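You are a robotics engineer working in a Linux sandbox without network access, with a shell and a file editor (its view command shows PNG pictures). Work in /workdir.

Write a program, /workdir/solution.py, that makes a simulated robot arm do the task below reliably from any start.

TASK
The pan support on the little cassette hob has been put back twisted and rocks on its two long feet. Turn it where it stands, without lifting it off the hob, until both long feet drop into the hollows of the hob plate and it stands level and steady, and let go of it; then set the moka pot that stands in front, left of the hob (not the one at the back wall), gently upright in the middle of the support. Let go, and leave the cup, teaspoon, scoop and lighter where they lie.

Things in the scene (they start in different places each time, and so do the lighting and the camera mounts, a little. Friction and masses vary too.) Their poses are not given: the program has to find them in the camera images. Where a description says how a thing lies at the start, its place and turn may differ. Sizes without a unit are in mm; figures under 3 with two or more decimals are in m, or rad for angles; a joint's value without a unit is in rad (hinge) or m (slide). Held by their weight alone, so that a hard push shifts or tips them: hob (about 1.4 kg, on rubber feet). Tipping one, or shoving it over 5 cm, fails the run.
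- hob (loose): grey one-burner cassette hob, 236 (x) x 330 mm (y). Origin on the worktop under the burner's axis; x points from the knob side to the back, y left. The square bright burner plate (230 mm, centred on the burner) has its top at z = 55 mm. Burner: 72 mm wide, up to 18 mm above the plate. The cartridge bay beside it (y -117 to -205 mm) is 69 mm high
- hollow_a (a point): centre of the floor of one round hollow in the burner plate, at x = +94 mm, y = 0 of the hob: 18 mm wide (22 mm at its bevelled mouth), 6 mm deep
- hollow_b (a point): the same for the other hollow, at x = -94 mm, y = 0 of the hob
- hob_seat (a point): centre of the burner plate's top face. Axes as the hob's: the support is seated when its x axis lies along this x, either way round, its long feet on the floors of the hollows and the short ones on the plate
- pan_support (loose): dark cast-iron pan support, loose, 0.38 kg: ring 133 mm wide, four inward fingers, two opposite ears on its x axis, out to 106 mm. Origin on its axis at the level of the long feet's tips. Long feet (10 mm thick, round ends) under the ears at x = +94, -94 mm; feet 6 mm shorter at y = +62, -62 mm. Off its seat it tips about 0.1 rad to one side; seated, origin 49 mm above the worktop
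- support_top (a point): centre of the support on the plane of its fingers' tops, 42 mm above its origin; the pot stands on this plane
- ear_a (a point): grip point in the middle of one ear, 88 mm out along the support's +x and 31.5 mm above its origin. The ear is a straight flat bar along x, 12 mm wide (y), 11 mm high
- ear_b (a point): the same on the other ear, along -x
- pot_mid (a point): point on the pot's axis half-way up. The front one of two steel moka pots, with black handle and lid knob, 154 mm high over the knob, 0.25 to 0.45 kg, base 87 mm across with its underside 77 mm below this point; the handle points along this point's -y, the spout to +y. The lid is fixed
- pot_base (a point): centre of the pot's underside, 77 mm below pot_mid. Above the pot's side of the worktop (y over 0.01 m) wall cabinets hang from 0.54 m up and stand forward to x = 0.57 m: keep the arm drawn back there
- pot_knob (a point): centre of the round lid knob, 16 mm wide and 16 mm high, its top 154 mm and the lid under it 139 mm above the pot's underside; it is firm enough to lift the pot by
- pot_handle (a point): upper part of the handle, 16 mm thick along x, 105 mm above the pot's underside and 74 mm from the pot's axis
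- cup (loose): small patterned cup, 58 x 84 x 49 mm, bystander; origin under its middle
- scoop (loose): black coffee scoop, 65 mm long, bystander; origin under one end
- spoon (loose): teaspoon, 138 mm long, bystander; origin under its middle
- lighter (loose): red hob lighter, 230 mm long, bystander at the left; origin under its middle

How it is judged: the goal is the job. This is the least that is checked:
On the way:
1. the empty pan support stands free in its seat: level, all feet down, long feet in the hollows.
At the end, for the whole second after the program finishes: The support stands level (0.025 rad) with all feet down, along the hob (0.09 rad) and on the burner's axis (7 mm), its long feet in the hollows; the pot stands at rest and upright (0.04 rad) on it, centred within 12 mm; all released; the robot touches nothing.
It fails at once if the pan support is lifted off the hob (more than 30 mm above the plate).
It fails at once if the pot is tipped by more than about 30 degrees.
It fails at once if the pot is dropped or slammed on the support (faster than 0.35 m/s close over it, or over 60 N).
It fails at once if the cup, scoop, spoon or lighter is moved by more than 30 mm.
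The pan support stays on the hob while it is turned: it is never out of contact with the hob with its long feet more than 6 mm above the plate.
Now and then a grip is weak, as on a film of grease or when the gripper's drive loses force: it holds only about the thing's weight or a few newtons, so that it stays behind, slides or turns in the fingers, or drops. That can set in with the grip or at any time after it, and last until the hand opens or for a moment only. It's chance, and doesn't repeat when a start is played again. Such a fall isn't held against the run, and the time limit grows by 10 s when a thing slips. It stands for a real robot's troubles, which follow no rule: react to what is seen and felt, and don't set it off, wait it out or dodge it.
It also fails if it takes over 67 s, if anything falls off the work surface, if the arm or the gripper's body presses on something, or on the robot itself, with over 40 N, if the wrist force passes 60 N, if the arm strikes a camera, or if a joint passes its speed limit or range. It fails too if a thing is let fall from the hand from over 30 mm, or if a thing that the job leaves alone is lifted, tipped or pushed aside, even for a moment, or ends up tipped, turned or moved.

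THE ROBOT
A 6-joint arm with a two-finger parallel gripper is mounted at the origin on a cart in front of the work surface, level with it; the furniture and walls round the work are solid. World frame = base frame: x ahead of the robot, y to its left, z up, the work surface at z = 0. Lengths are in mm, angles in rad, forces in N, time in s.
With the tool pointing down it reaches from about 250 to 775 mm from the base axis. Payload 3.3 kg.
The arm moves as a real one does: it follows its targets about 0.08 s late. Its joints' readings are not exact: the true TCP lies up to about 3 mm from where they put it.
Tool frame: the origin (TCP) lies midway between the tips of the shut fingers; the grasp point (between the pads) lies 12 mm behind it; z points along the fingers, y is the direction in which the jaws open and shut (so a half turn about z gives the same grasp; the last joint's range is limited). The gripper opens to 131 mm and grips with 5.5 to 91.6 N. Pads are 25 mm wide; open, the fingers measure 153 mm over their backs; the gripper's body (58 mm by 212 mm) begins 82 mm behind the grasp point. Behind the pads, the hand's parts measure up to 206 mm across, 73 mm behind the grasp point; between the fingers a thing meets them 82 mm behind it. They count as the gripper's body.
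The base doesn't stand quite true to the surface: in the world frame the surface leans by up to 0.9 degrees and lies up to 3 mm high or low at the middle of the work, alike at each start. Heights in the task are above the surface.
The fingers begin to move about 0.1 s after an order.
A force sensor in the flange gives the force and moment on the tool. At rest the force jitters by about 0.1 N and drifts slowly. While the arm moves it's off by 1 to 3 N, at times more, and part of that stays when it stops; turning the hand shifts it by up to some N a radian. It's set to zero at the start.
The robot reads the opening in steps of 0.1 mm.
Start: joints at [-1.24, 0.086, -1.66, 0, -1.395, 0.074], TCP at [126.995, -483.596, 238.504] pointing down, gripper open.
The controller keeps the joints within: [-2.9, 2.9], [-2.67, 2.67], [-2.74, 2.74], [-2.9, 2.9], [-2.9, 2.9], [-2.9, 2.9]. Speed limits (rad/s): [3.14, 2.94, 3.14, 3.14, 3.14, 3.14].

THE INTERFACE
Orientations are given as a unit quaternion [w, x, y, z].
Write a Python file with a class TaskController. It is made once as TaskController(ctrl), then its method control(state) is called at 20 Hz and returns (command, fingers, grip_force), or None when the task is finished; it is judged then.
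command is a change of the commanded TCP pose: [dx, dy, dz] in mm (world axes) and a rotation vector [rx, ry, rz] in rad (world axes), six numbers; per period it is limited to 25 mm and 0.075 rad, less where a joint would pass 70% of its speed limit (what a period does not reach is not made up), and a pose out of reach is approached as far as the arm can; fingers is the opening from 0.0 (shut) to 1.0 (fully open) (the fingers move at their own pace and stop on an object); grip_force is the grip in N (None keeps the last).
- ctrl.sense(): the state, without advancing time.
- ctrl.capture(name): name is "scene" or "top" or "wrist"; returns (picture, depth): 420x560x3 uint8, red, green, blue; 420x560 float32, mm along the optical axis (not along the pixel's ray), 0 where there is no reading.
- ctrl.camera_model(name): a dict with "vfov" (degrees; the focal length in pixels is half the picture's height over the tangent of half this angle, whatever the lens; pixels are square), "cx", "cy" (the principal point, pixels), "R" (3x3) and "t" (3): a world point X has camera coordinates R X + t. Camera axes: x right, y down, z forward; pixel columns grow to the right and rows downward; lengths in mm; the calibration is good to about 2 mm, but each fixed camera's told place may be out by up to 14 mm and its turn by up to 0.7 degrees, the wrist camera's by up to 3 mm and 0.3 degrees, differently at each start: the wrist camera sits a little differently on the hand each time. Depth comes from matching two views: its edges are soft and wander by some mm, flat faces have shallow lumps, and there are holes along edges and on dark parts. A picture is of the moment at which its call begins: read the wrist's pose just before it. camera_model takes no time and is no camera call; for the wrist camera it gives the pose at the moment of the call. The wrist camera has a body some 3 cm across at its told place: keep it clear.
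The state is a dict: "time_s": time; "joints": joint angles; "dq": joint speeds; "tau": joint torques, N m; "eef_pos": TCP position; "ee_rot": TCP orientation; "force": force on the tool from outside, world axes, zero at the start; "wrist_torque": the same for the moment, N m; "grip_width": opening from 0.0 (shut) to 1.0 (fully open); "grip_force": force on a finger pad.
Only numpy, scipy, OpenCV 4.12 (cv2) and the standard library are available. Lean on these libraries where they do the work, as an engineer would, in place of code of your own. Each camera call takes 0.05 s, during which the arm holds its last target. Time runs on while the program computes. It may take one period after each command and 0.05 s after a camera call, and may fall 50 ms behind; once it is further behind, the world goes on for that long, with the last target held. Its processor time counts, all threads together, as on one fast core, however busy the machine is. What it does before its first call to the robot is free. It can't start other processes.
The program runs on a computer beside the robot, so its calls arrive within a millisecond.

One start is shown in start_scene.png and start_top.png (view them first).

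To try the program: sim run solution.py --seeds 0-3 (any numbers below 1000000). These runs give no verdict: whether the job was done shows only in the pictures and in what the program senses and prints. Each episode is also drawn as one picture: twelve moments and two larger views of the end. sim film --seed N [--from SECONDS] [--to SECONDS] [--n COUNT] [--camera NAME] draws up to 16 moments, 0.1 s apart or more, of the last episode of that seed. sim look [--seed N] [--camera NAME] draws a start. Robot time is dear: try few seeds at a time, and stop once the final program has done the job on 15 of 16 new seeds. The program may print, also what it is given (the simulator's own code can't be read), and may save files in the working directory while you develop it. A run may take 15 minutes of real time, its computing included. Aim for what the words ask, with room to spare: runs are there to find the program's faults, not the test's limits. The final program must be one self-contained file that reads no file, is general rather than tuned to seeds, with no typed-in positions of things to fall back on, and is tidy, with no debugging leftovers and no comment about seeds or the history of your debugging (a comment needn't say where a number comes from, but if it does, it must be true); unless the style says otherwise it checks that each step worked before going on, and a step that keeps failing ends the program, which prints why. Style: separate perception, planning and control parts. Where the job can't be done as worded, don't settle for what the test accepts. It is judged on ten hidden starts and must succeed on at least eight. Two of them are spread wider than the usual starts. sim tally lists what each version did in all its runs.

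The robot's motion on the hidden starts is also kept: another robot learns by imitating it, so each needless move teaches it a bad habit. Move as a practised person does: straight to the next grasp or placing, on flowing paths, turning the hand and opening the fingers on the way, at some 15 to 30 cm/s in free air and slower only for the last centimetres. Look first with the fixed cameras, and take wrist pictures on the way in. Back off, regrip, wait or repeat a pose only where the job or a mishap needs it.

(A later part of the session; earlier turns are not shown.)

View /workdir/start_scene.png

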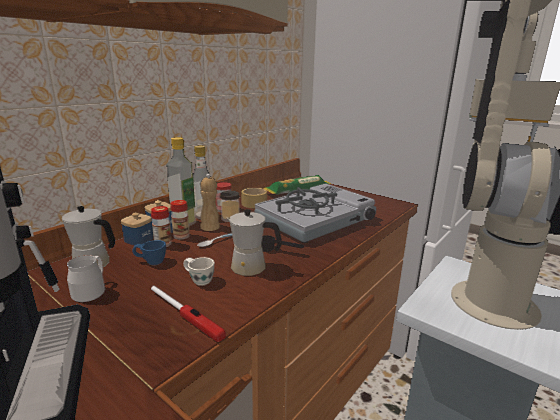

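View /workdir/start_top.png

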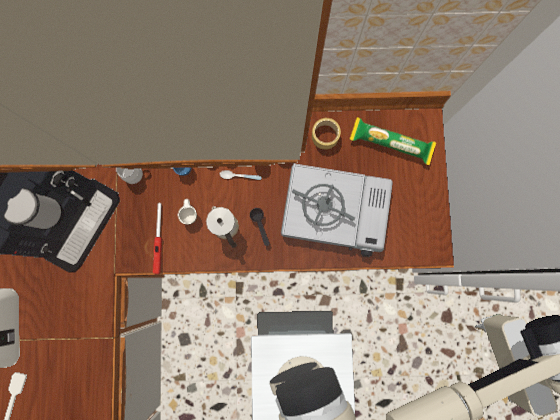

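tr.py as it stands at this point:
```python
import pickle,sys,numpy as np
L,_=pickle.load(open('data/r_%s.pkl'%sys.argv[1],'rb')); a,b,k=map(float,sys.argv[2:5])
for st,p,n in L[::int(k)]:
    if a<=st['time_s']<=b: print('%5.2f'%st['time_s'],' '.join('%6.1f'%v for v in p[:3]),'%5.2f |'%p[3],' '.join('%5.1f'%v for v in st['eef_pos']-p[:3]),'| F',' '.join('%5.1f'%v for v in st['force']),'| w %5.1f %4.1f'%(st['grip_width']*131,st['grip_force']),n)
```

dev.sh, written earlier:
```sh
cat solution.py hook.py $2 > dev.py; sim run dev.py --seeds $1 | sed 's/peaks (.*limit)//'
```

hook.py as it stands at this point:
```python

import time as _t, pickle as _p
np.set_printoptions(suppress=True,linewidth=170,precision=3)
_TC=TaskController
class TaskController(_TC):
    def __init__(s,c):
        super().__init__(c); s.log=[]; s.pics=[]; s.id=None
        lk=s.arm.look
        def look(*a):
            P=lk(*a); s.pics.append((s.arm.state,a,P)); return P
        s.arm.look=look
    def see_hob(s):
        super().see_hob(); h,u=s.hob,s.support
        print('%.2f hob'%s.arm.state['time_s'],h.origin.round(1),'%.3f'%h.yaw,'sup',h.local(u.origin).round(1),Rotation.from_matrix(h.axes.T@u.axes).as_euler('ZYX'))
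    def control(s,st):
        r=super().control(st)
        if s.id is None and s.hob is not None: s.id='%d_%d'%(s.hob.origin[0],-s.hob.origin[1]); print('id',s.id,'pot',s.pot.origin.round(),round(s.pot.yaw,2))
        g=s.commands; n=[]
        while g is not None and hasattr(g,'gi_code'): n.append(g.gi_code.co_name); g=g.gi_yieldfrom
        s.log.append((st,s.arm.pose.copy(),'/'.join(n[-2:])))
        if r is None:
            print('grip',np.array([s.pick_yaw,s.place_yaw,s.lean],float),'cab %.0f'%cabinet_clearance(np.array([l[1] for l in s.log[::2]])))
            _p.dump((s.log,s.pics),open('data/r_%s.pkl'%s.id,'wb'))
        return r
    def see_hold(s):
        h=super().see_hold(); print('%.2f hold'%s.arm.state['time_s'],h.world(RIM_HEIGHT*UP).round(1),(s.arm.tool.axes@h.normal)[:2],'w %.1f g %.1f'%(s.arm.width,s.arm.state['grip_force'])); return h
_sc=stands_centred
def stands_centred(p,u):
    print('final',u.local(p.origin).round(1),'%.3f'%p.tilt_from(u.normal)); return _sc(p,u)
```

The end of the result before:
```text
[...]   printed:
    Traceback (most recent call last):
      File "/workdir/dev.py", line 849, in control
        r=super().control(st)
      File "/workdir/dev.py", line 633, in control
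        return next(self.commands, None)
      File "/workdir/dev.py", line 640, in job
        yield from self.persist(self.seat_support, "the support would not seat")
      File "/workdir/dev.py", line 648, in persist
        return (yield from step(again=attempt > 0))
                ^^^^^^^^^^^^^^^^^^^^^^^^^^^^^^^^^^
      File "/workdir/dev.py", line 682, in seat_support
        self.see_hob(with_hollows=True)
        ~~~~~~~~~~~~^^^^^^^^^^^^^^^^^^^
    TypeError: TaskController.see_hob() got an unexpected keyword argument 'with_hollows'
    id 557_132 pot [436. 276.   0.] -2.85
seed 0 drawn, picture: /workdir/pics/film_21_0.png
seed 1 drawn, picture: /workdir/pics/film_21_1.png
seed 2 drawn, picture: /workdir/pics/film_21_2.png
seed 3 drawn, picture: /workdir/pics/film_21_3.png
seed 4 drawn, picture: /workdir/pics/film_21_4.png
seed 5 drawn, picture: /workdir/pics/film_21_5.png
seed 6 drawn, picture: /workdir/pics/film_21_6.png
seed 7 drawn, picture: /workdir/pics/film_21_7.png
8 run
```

```bash
cd /workdir; sed -i 's/def see_hob(s):/def see_hob(s,**k):/; s/super().see_hob();/super().see_hob(**k);/' hook.py; sh dev.sh 0-3
```

```text
seed 0: ran (16.1 s)
  : {'wrist_N': 15.63, 'joint_speed': 0.37}
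  printed:
    id 558_181 pot [448. 322.   0.] 1.84
    turns [0.001 0.005]
    2.40 hob [ 553.7 -178.    59.3] -0.257 sup [ 3.1  3.5 -0.1] [-1.066  0.001  0.092]
    4.65 hob [ 553.8 -179.3   59.5] -0.257 sup [ 1.1  4.5 -0.3] [-0.294 -0.001  0.063]
    6.65 hob [ 554.2 -180.2   59.5] -0.257 sup [ 0.3  0.9 -6.2] [ 0.024 -0.001  0.001]
    10.25 hold [  0.7   0.9 -41.2] [0.012 0.016] w 80.2 g 30.0
    11.90 hold [  0.9   1.8 -41.2] [0.007 0.001] w 80.2 g 30.0
    12.65 hold [  0.8   1.2 -41.1] [0.001 0.007] w 80.2 g 30.0
    final [ 1.  -0.5 40.9] 0.000
    Done: the support is seated and the pot stands on it.
    grip [-0.515 -0.515  0.26 ] cab 20
seed 1: ran (14.9 s)
  : {'wrist_N': 17.33, 'joint_speed': 0.56}
  printed:
    id 548_56 pot [433. 170.   0.] -1.28
    turns [ 0.011 -0.001]
    2.45 hob [555.1 -73.4  58.9] 0.207 sup [-1.9 -0.3 -0.3] [ 1.377 -0.001 -0.093]
    5.15 hob [554.6 -72.8  58.7] 0.207 sup [-3.4 -1.3 -0.4] [ 0.286  0.004 -0.062]
    7.20 hob [555.4 -72.3  58.5] 0.207 sup [-0.1 -0.8 -6.2] [-0.02   0.001  0.001]
    10.00 hold [  1.   -2.4 -41.4] [0.031 0.027] w 80.2 g 30.0
    10.70 hold [  1.   -2.4 -41.5] [0.019 0.02 ] w 80.2 g 30.0
    11.45 hold [  1.   -2.3 -41.4] [0.015 0.023] w 80.2 g 30.0
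    final [ 1.4  0.7 41. ] 0.004
    Done: the support is seated and the pot stands on it.
    grip [-0.492 -0.492  0.26 ] cab 31
seed 2: ran (14.7 s)
  : {'wrist_N': 19.43, 'joint_speed': 0.31}
  printed:
    id 562_159 pot [448. 260.   0.] 2.69
    turns [-0.001]
    1.90 hob [ 551.6 -161.6   58.2] -0.220 sup [ 1.5  1.9 -0.2] [ 0.595 -0.002 -0.094]
    3.80 hob [ 550.6 -162.5   58.4] -0.220 sup [ 0.6 -2.4 -0.4] [ 0.282 -0.001 -0.064]
    5.80 hob [ 550.1 -162.1   58.2] -0.220 sup [ 1.4  0.1 -6.2] [-0.022 -0.002  0.   ]
    9.15 hold [  0.7   0.7 -41.5] [0.016 0.026] w 80.4 g 30.0
    10.50 hold [  0.8   0.6 -41.2] [0.001 0.019] w 80.4 g 30.0
    11.25 hold [  0.8   0.5 -41.1] [-0.004  0.02 ] w 80.4 g 30.0
    final [ 0.4 -0.3 41. ] 0.009
    Done: the support is seated and the pot stands on it.
    grip [-0.195 -0.195  0.26 ] cab 29
seed 3: ran (14.6 s)
  : {'wrist_N': 13.69, 'joint_speed': 0.43}
  printed:
    id 528_174 pot [481. 199.   0.] -1.4
    turns [-0.004]
    1.90 hob [ 532.2 -158.3   59.9] 0.034 sup [-3.  -0.6 -0.3] [ 0.819 -0.002 -0.093]
    4.05 hob [ 531.2 -160.2   59.9] 0.034 sup [-2.8  2.5 -0.2] [0.304 0.001 0.006]
    6.10 hob [ 531.2 -160.4   59.6] 0.034 sup [ 0.6 -0.4 -6.1] [-0.001 -0.    -0.002]
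    9.30 hold [  1.1  -0.2 -41.4] [0.015 0.024] w 80.2 g 30.0
    10.45 hold [  1.2   0.1 -41.6] [0.017 0.007] w 80.2 g 30.0
    11.20 hold [  1.1  -0.1 -41.6] [0.017 0.011] w 80.2 g 30.0
    final [ 0.1  0.2 41.3] 0.003
    Done: the support is seated and the pot stands on it.
    grip [-0.612 -0.612  0.26 ] cab 30
seed 0 drawn, picture: /workdir/pics/film_25_0.png
seed 1 drawn, picture: /workdir/pics/film_25_1.png
seed 2 drawn, picture: /workdir/pics/film_25_2.png
seed 3 drawn, picture: /workdir/pics/film_25_3.png
4 run
```

View /workdir/pics/film_25_1.png

```bash
cd /workdir; sh dev.sh 4-13 | grep -v drawn
```

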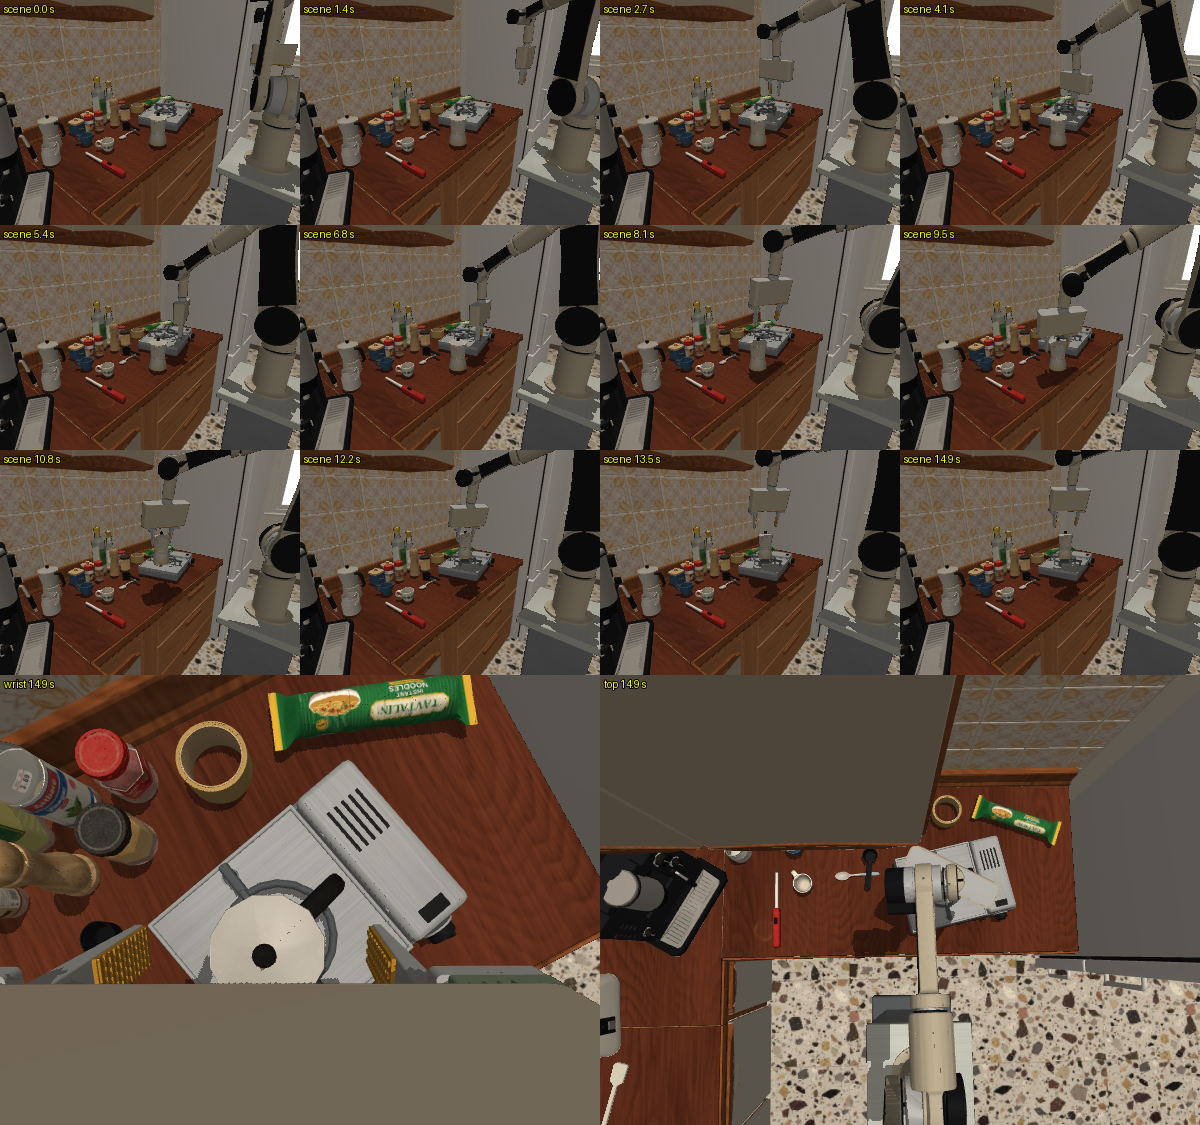

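```text
seed 4: ran (15.0 s)
  : {'wrist_N': 18.89, 'joint_speed': 0.36}
  printed:
    id 540_173 pot [444. 278.   0.] -1.69
    turns [-0.001]
    1.80 hob [ 555.9 -175.3   56.9] -0.221 sup [ 1.2 -0.4 -0.3] [ 0.85   0.001 -0.093]
    3.95 hob [ 555.5 -176.4   56.8] -0.221 sup [-0.4  0.6 -0.4] [ 0.296  0.001 -0.068]
    5.95 hob [ 554.9 -176.8   56.6] -0.221 sup [ 1.1  0.9 -6.2] [-0.018  0.    -0.001]
    9.45 hold [  0.   -0.4 -41.6] [0.017 0.021] w 80.2 g 30.0
    10.90 hold [ -0.   -0.  -41.7] [-0.     0.013] w 80.2 g 30.0
    11.65 hold [ -0.1   0.1 -41.8] [-0.002  0.015] w 80.2 g 30.0
    final [-0.2 -0.6 42.6] 0.005
    Done: the support is seated and the pot stands on it.
    grip [0.665 0.665 0.34 ] cab 33
seed 5: ran (14.4 s)
  : {'wrist_N': 6.56, 'joint_speed': 0.31}
  printed:
    id 535_116 pot [463. 263.   0.] 2.91
    turns [0.005]
    1.95 hob [ 541.9 -113.4   57.5] -0.116 sup [-3.  -1.4 -0.2] [ 0.561 -0.001 -0.094]
    3.80 hob [ 540.9 -115.9   57.5] -0.116 sup [-2.7  1.2 -0.4] [ 0.279 -0.001  0.006]
    5.85 hob [ 540.6 -116.1   57.3] -0.116 sup [ 0.9  0.  -6.2] [-0.    -0.002 -0.001]
    9.05 hold [ -0.3   1.  -41.5] [0.024 0.019] w 80.3 g 30.0
    10.20 hold [ -0.5   1.1 -41.4] [-0.003  0.01 ] w 80.3 g 30.0
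    11.00 hold [ -0.2   0.8 -41.6] [0.008 0.013] w 80.3 g 30.0
    final [ 0.6  0.  42. ] 0.006
    Done: the support is seated and the pot stands on it.
    grip [0.031 0.    0.26 ] cab 30
seed 6: ran (15.15 s)
  : {'wrist_N': 14.03, 'joint_speed': 0.36}
  printed:
    id 518_172 pot [472. 201.   0.] 0.76
    turns [0.005 0.004]
    2.10 hob [ 521.2 -166.4   61.7] -0.074 sup [ 3.3  1.1 -0.3] [ 1.197  0.001 -0.093]
    4.65 hob [ 519.5 -168.5   61.3] -0.074 sup [ 1.6  2.5 -0.5] [ 0.288  0.002 -0.027]
    6.65 hob [ 518.4 -168.2   61.1] -0.074 sup [ 1.6 -1.  -6.2] [-0.02   0.001 -0.001]
    9.85 hold [ -0.    1.3 -41. ] [0.019 0.008] w 80.2 g 30.0
    11.00 hold [  0.1   1.4 -41.1] [0.009 0.004] w 80.2 g 30.0
    11.75 hold [  0.2   1.2 -41. ] [0.004 0.005] w 80.2 g 30.0
    final [-0.1 -1.2 41.7] 0.003
    Done: the support is seated and the pot stands on it.
    grip [-0.023 -0.023  0.18 ] cab 36
seed 7: ran (15.2 s)
  : {'wrist_N': 11.66, 'joint_speed': 0.36}
  printed:
    id 557_132 pot [436. 276.   0.] -2.85
    turns [ 0.004 -0.001]
    2.35 hob [ 551.6 -130.1   59.4] -0.146 sup [-1.5  3.  -0.2] [-0.867 -0.003  0.094]
    4.40 hob [ 551.9 -130.1   59.4] -0.146 sup [ 0.3  4.4 -0.5] [-0.307 -0.003  0.047]
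    6.45 hob [ 551.5 -130.2   59.5] -0.146 sup [ 0.6  0.2 -6.3] [ 0.014 -0.001 -0.001]
    9.75 hold [  0.2  -1.2 -41.1] [0.016 0.036] w 80.4 g 30.0
    11.05 hold [  0.3  -1.1 -41.2] [0.007 0.025] w 80.4 g 30.0
    11.80 hold [  0.2  -0.9 -41.2] [-0.002  0.023] w 80.4 g 30.0
    final [ 0.5  0.4 41.7] 0.005
    Done: the support is seated and the pot stands on it.
    grip [0.027 0.027 0.26 ] cab 23
seed 8: ran (14.95 s)
  : {'wrist_N': 13.54, 'joint_speed': 0.36}
  printed:
    id 523_36 pot [460. 264.   0.] 3.14
    turns [ 0.01  -0.008]
    2.35 hob [527.  -28.5  58.3] 0.128 sup [ 2.1 -0.1 -0.2] [ 1.292 -0.003 -0.093]
    4.90 hob [525.5 -28.9  57.8] 0.128 sup [ 1.1  1.  -0.3] [ 0.287  0.    -0.059]
    6.90 hob [525.  -28.9  57.6] 0.128 sup [ 1.3 -0.4 -6.2] [-0.021 -0.    -0.001]
    9.90 hold [ -0.5  -1.  -41.3] [-0.001  0.026] w 80.4 g 30.0
    10.80 hold [ -0.4  -1.  -41.6] [-0.002  0.021] w 80.4 g 30.0
    11.55 hold [ -0.4  -1.1 -41.5] [-0.004  0.02 ] w 80.4 g 30.0
    final [-0.6  0.2 41.5] 0.007
    Done: the support is seated and the pot stands on it.
    grip [0.26 0.26 0.18] cab 22
seed 9: ran (14.0 s)
  : {'wrist_N': 12.85, 'joint_speed': 0.37}
  printed:
    id 512_120 pot [465. 164.   0.] 2.06
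    turns [0.03  0.023]
    2.05 hob [ 496.4 -125.7   58.7] 0.121 sup [ 1.7  3.3 -0.3] [-0.648 -0.     0.092]
    4.00 hob [ 496.3 -126.5   59.2] 0.121 sup [ 0.8  1.9 -0.4] [-0.283 -0.     0.016]
    6.00 hob [ 496.9 -126.    59.3] 0.121 sup [ 1.  -1.2 -6.2] [0.01  0.002 0.   ]
    9.00 hold [ -0.1   1.5 -41.7] [0.021 0.01 ] w 80.2 g 30.0
    9.80 hold [ -0.1   1.4 -41.6] [0.006 0.01 ] w 80.2 g 30.0
    10.55 hold [ -0.1   1.5 -41.6] [0.009 0.013] w 80.2 g 30.0
    final [-0.5 -1.4 41. ] 0.004
    Done: the support is seated and the pot stands on it.
    grip [-0.297 -0.297  0.18 ] cab 49
seed 10: ran (15.7 s)
  : {'wrist_N': 15.66, 'joint_speed': 0.36}
  printed:
    id 514_228 pot [413. 295.   0.] -2.51
    turns [-0.002 -0.007]
    1.95 hob [ 517.4 -230.3   57.8] -0.188 sup [ 0.6 -3.3 -0.2] [-0.814 -0.001  0.092]
    4.05 hob [ 515.8 -230.8   58.2] -0.188 sup [ 2.4  1.3 -0.4] [-0.302 -0.002  0.018]
    6.10 hob [ 515.5 -231.    58.2] -0.188 sup [ 1.6  0.2 -6.1] [ 0.003 -0.002  0.001]
    9.85 hold [ -0.2  -2.  -41.8] [0.013 0.031] w 80.2 g 30.0
    11.55 hold [ -0.1  -2.6 -41.8] [0.013 0.027] w 80.2 g 30.0
    12.30 hold [ -0.2  -1.9 -41.8] [0.002 0.022] w 80.2 g 30.0
    final [ 0.4  1.3 41.2] 0.001
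    Done: the support is seated and the pot stands on it.
    grip [-0.154 -0.154  0.1  ] cab 33
seed 11: ran (15.2 s)
  : {'wrist_N': 17.81, 'joint_speed': 0.34}
  printed:
    id 535_188 pot [487. 286.   0.] -1.53
    turns [0.024]
    1.75 hob [ 551.9 -186.    59.1] -0.259 sup [-2.8  3.9 -0.4] [ 0.766 -0.001 -0.092]
    3.85 hob [ 550.3 -185.9   58.7] -0.259 sup [-1.   1.3 -0.4] [0.304 0.003 0.007]
    5.95 hob [ 549.6 -185.4   58.6] -0.259 sup [ 1.2 -0.5 -6.3] [-0.008 -0.001 -0.   ]
    9.50 hold [ -0.2   0.9 -41.6] [0.032 0.021] w 80.4 g 30.0
    11.00 hold [ -0.2   0.7 -41.5] [-0.008  0.005] w 80.4 g 30.0
    11.75 hold [ -0.1   0.8 -41.5] [-0.005  0.002] w 80.4 g 30.0
    final [-0.  -0.2 41.7] 0.006
    Done: the support is seated and the pot stands on it.
    grip [0.825 0.825 0.34 ] cab 26
seed 12: ran (14.75 s)
  : {'wrist_N': 22.39, 'joint_speed': 0.35}
  printed:
    id 519_86 pot [477. 316.   0.] -1.27
    turns [-0.017]
    1.95 hob [523.7 -96.2  59.6] -0.178 sup [-0.8 -1.4 -0.2] [ 0.727 -0.002 -0.093]
    4.00 hob [523.5 -97.5  59.8] -0.178 sup [-1.6 -2.7 -0.4] [ 0.279  0.001 -0.069]
    6.05 hob [523.1 -97.8  59.4] -0.178 sup [ 1.4  0.8 -6.1] [-0.027 -0.002  0.   ]
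    9.35 hold [  0.8  -0.3 -41.8] [0.022 0.017] w 80.2 g 30.0
    10.60 hold [  0.8  -0.3 -41.7] [0.013 0.016] w 80.2 g 30.0
    11.35 hold [  0.7  -0.4 -41.7] [0.008 0.022] w 80.2 g 30.0
    final [ 0.8  0.2 41.5] 0.002
    Done: the support is seated and the pot stands on it.
    grip [-0.48 -0.48  0.18] cab 31
seed 13: ran (14.7 s)
  : {'wrist_N': 17.08, 'joint_speed': 0.29}
  printed:
    id 558_88 pot [507. 320.   0.] 0.33
    turns [0.004]
    2.05 hob [549.1 -95.9  59.8] -0.136 sup [-3.   3.8 -0.4] [ 0.483 -0.001 -0.094]
    3.80 hob [547.8 -97.7  59.8] -0.136 sup [-0.6 -2.4 -0.5] [ 0.305 -0.001 -0.056]
    5.85 hob [547.4 -97.8  59.6] -0.136 sup [ 1.3  0.3 -6.3] [-0.03  -0.001 -0.   ]
    9.20 hold [  0.6   2.  -41.3] [0.008 0.02 ] w 80.2 g 30.0
    10.45 hold [  0.6   1.8 -41.4] [0.004 0.013] w 80.2 g 30.0
    11.20 hold [  0.6   1.9 -41.5] [0.006 0.005] w 80.2 g 30.0
    final [ 0.9 -0.5 41. ] 0.002
    Done: the support is seated and the pot stands on it.
    grip [-0.46 -0.46  0.26] cab 30
10 run
```

```bash
cd /workdir; cat > pk.py <<'E'
import pickle,glob,numpy as np,sys
for f in sys.argv[1:]:
    L=pickle.load(open(f,'rb'))[0]; o=[];last=None
    for st,p,n in L:
        if n!=last: o.append([n,0,0]); last=n
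        if st['force'][2]>o[-1][1]: o[-1][1:]=round(st['force'][2],1),round(st['time_s'],2)
    print(f,[(a,float(b),c) for a,b,c in o if b>4.5], 'mingrip',min(st['grip_force'] for st,p,n in L if 'turn_sup' in n or 'carry' in n).__round__(1))
E
python3 pk.py data/r_*; python3 tr.py 519_86 2.9 5.6 1
```

```text
data/r_512_120.pkl [('seat_support/turn_support', 12.1, 3.6), ('seat_support/release', 12.8, 5.5)] mingrip 30.0
data/r_514_228.pkl [('seat_support/turn_support', 13.8, 3.45), ('turn_support/touch_down', 5.0, 5.45), ('seat_support/release', 8.7, 5.6)] mingrip 29.8
data/r_518_172.pkl [('seat_support/turn_support', 12.9, 3.6), ('turn_support/touch_down', 6.7, 6.0), ('seat_support/release', 14.9, 6.05)] mingrip 30.0
data/r_519_86.pkl [('seat_support/turn_support', 12.4, 3.45), ('seat_support/release', 23.1, 5.45)] mingrip 30.0
data/r_523_36.pkl [('seat_support/turn_support', 12.5, 3.75), ('turn_support/touch_down', 5.7, 6.25), ('seat_support/release', 14.6, 6.3)] mingrip 30.0
data/r_528_174.pkl [('turn_support/touch_down', 8.6, 5.45), ('seat_support/release', 13.8, 5.5)] mingrip 29.8
data/r_535_116.pkl [] mingrip 29.8
data/r_535_188.pkl [('seat_support/release', 19.3, 5.35)] mingrip 30.0
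data/r_540_173.pkl [('seat_support/turn_support', 15.6, 3.3), ('seat_support/release', 19.4, 5.4)] mingrip 30.0
data/r_548_56.pkl [('seat_support/turn_support', 13.2, 3.95), ('seat_support/release', 17.6, 6.65)] mingrip 30.0
data/r_557_132.pkl [('seat_support/turn_support', 9.4, 3.75), ('turn_support/touch_down', 5.6, 5.75), ('seat_support/release', 11.9, 5.8)] mingrip 29.9
data/r_558_181.pkl [('seat_support/turn_support', 10.6, 3.75), ('turn_support/touch_down', 8.2, 6.0), ('seat_support/release', 16.2, 6.05)] mingrip 29.9
data/r_558_88.pkl [('seat_support/turn_support', 11.7, 3.55), ('turn_support/touch_down', 11.5, 5.2), ('seat_support/release', 17.8, 5.25)] mingrip 30.0
data/r_562_159.pkl [('seat_support/turn_support', 11.5, 3.4), ('seat_support/release', 20.2, 5.25)] mingrip 30.0
 2.90  447.6 -143.2   79.4  0.55 |  -0.0  -0.1   0.7 | F   1.2  -0.7  -0.1 | w  47.9  0.0 seat_support/close
 2.95  447.6 -143.2   79.4  0.55 |   0.0  -0.2   0.6 | F   1.3  -0.2   0.1 | w  47.9  0.0 seat_support/close
 3.00  447.6 -143.2   79.4  0.55 |   0.0  -0.3   0.6 | F   1.4  -0.5   0.2 | w  42.9  0.0 seat_support/close
 3.05  447.6 -143.2   79.4  0.55 |   0.0  -0.3   0.6 | F   1.4  -0.6   0.1 | w  33.6  0.0 seat_support/close
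 3.10  447.6 -143.2   79.4  0.55 |   0.1  -0.4   0.6 | F   1.4  -0.6   0.1 | w  22.6  0.0 seat_support/close
 3.15  447.6 -143.2   79.4  0.55 |   0.1  -0.4   0.6 | F   2.3  -4.6   0.7 | w  12.1 31.7 seat_support/close
 3.20  447.6 -143.2   79.4  0.55 |   0.1  -0.3   0.6 | F   0.0  -0.5   1.7 | w  12.0 30.0 seat_support/close
 3.25  447.4 -142.9   79.4  0.55 |   0.2  -0.5   0.6 | F   0.2  -0.1   1.8 | w  12.0 30.0 seat_support/turn_support
 3.30  446.9 -142.0   79.4  0.53 |   0.8  -1.4   0.6 | F   0.4  -0.6   1.9 | w  12.0 30.0 seat_support/turn_support
 3.35  446.1 -140.5   79.4  0.51 |   1.5  -3.0   0.5 | F   1.2  -0.2   2.9 | w  12.0 30.0 seat_support/turn_support
 3.40  445.0 -138.3   79.6  0.49 |   2.5  -5.1   0.1 | F   2.8   0.6   8.4 | w  12.1 30.1 seat_support/turn_support
 3.45  443.6 -135.5   79.9  0.45 |   3.7  -7.7  -0.5 | F   3.4  -3.6  12.4 | w  12.1 30.2 seat_support/turn_support
 3.50  442.1 -132.0   80.1  0.41 |   4.7 -10.1  -0.7 | F   3.2  -6.2  10.0 | w  12.2 30.2 seat_support/turn_support
 3.55  440.6 -128.0   80.3  0.36 |   5.1 -12.1  -0.8 | F   3.7  -5.0   7.1 | w  12.2 30.1 seat_support/turn_support
 3.60  439.3 -123.9   80.4  0.31 |   4.7 -13.0  -0.9 | F   3.6  -5.2   5.8 | w  12.1 30.1 seat_support/turn_support
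 3.65  438.2 -120.0   80.5  0.27 |   3.8 -13.1  -1.0 | F   3.4  -5.2   7.0 | w  12.1 30.1 seat_support/turn_support
 3.70  437.3 -116.2   80.5  0.22 |   2.8 -12.7  -1.1 | F   2.1  -3.1   4.0 | w  12.1 30.1 seat_support/turn_support
 3.75  436.6 -112.6   80.6  0.18 |   1.6 -12.0  -1.3 | F   2.1  -2.3   3.4 | w  12.1 30.1 seat_support/turn_support
 3.80  436.1 -109.2   80.6  0.14 |   1.0 -11.5  -1.3 | F   0.5  -3.9   4.4 | w  12.1 30.2 seat_support/turn_support
 3.85  435.8 -105.9   80.6  0.11 |   0.5 -11.0  -1.1 | F   1.1  -0.9   2.7 | w  12.1 30.2 seat_support/turn_support
 3.90  435.6 -102.8   80.6  0.07 |   0.0 -10.4  -1.2 | F   0.5  -1.1   2.2 | w  12.1 30.1 seat_support/turn_support
 3.95  435.5  -99.9   80.7  0.04 |  -0.4  -9.9  -1.2 | F   0.9  -1.0   3.7 | w  12.1 30.2 seat_support/turn_support
 4.00  435.5  -97.2   80.7  0.01 |  -0.8  -9.4  -1.4 | F   0.9  -0.9   4.7 | w  12.1 30.2 seat_support/turn_support
 4.10  435.7  -94.7   80.8 -0.02 |  -1.1  -7.4  -1.4 | F   0.1  -0.5   3.5 | w  12.1 30.1 seat_support/turn_support
 4.15  435.9  -92.3   80.7 -0.05 |  -1.4  -8.1  -1.4 | F  -0.2  -1.2   2.1 | w  12.1 30.2 seat_support/turn_support
 4.20  436.3  -90.2   80.8 -0.08 |  -1.6  -8.0  -1.4 | F  -0.3  -0.5   2.6 | w  12.1 30.2 seat_support/turn_support
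 4.25  436.7  -88.2   80.8 -0.10 |  -1.8  -7.6  -1.5 | F   0.5   0.2   2.4 | w  12.1 30.2 seat_support/turn_support
 4.30  437.0  -86.5   80.7 -0.12 |  -1.9  -7.1  -1.5 | F  -0.5  -1.1   1.7 | w  12.1 30.0 seat_support/turn_support
 4.35  437.4  -84.9   80.6 -0.14 |  -2.0  -6.6  -1.5 | F  -0.8  -1.8  -2.9 | w  12.0 30.0 seat_support/turn_support
 4.40  437.7  -83.6   80.5 -0.16 |  -2.2  -5.9  -1.5 | F   0.3  -0.2  -2.0 | w  12.0 30.0 seat_support/turn_support
 4.45  437.8  -82.5   80.3 -0.17 |  -2.2  -5.3  -1.5 | F   0.0  -0.4  -1.9 | w  12.0 30.0 seat_support/turn_support
 4.50  438.0  -81.6   80.2 -0.18 |  -2.2  -4.8  -1.5 | F  -0.4  -0.5  -2.5 | w  12.0 30.0 seat_support/turn_support
 4.55  438.1  -80.9   80.1 -0.19 |  -2.2  -4.2  -1.4 | F  -0.3  -0.5  -2.1 | w  12.0 30.0 seat_support/turn_support
 4.60  438.2  -80.5   79.9 -0.19 |  -2.1  -3.7  -1.4 | F  -0.9  -0.6  -2.1 | w  12.0 30.0 seat_support/turn_support
 4.65  438.2  -80.2   79.8 -0.20 |  -1.8  -3.0  -1.2 | F  -0.7  -0.6  -2.5 | w  12.0 30.0 seat_support/turn_support
 4.70  438.3  -80.1   79.7 -0.20 |  -1.5  -2.2  -1.1 | F  -0.0  -0.8  -2.0 | w  12.0 30.0 seat_support/turn_support
 4.75  438.3  -80.1   78.9 -0.20 |  -1.3  -1.5  -0.4 | F  -0.2  -1.0  -2.6 | w  12.0 30.0 turn_support/touch_down
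 4.80  438.3  -80.1   78.2 -0.20 |  -1.0  -1.0   0.5 | F  -0.3  -1.0  -2.6 | w  12.0 30.0 turn_support/touch_down
 4.85  438.3  -80.1   77.4 -0.20 |  -0.6  -0.8   1.2 | F  -0.2  -1.5  -2.5 | w  12.0 30.0 turn_support/touch_down
 4.90  438.3  -80.1   76.7 -0.20 |  -0.3  -0.6   1.7 | F  -0.6  -1.1  -2.5 | w  12.0 30.0 turn_support/touch_down
 4.95  438.3  -80.1   75.9 -0.20 |  -0.1  -0.4   2.1 | F  -0.7  -1.0  -1.8 | w  12.0 30.0 turn_support/touch_down
 5.00  438.3  -80.1   75.2 -0.20 |   0.1  -0.3   2.6 | F  -0.5  -1.6  -1.6 | w  12.0 30.0 turn_support/touch_down
 5.05  438.3  -80.1   74.4 -0.20 |   0.3  -0.3   3.1 | F  -0.9  -1.2  -1.3 | w  12.0 30.0 turn_support/touch_down
 5.10  438.3  -80.1   73.7 -0.20 |   0.5  -0.2   3.6 | F  -1.3  -1.6  -1.4 | w  11.8 30.0 turn_support/touch_down
 5.15  438.3  -80.1   72.9 -0.20 |   0.8  -0.2   4.0 | F  -1.4  -1.0  -0.6 | w  11.8 30.0 turn_support/touch_down
 5.20  438.3  -80.1   72.2 -0.20 |   0.9  -0.2   4.1 | F  -1.4  -1.5  -0.1 | w  11.8 30.0 turn_support/touch_down
 5.25  438.3  -80.1   71.4 -0.20 |   0.9  -0.1   3.9 | F  -0.9  -1.7   0.3 | w  11.8 30.0 turn_support/touch_down
 5.30  438.3  -80.1   70.7 -0.20 |   0.8  -0.1   3.6 | F  -1.6  -1.9   0.6 | w  11.8 30.0 turn_support/touch_down
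 5.35  438.3  -80.1   69.9 -0.20 |   0.7  -0.1   3.3 | F  -1.8  -2.5   1.9 | w  11.8 30.0 turn_support/touch_down
 5.40  438.3  -80.1   69.9 -0.20 |   0.6  -0.2   2.6 | F  -4.8  -1.0  16.8 | w  11.8 30.0 seat_support/release
 5.45  438.3  -80.1   69.9 -0.20 |   0.6  -0.3   2.3 | F  -6.1  -0.2  23.1 | w  11.8 30.0 seat_support/release
 5.50  438.3  -80.1   69.9 -0.20 |   0.6  -0.3   2.3 | F  -6.2  -0.5  22.5 | w  11.8 30.0 seat_support/release
 5.55  438.3  -80.1   69.9 -0.20 |   1.2  -0.3   1.8 | F   0.9  -0.4   1.2 | w  16.9  0.0 seat_support/release
 5.60  438.3  -80.1   70.8 -0.20 |   1.2  -0.3   0.5 | F   0.1  -1.0  -0.6 | w  26.2  0.0 seat_support/follow
```

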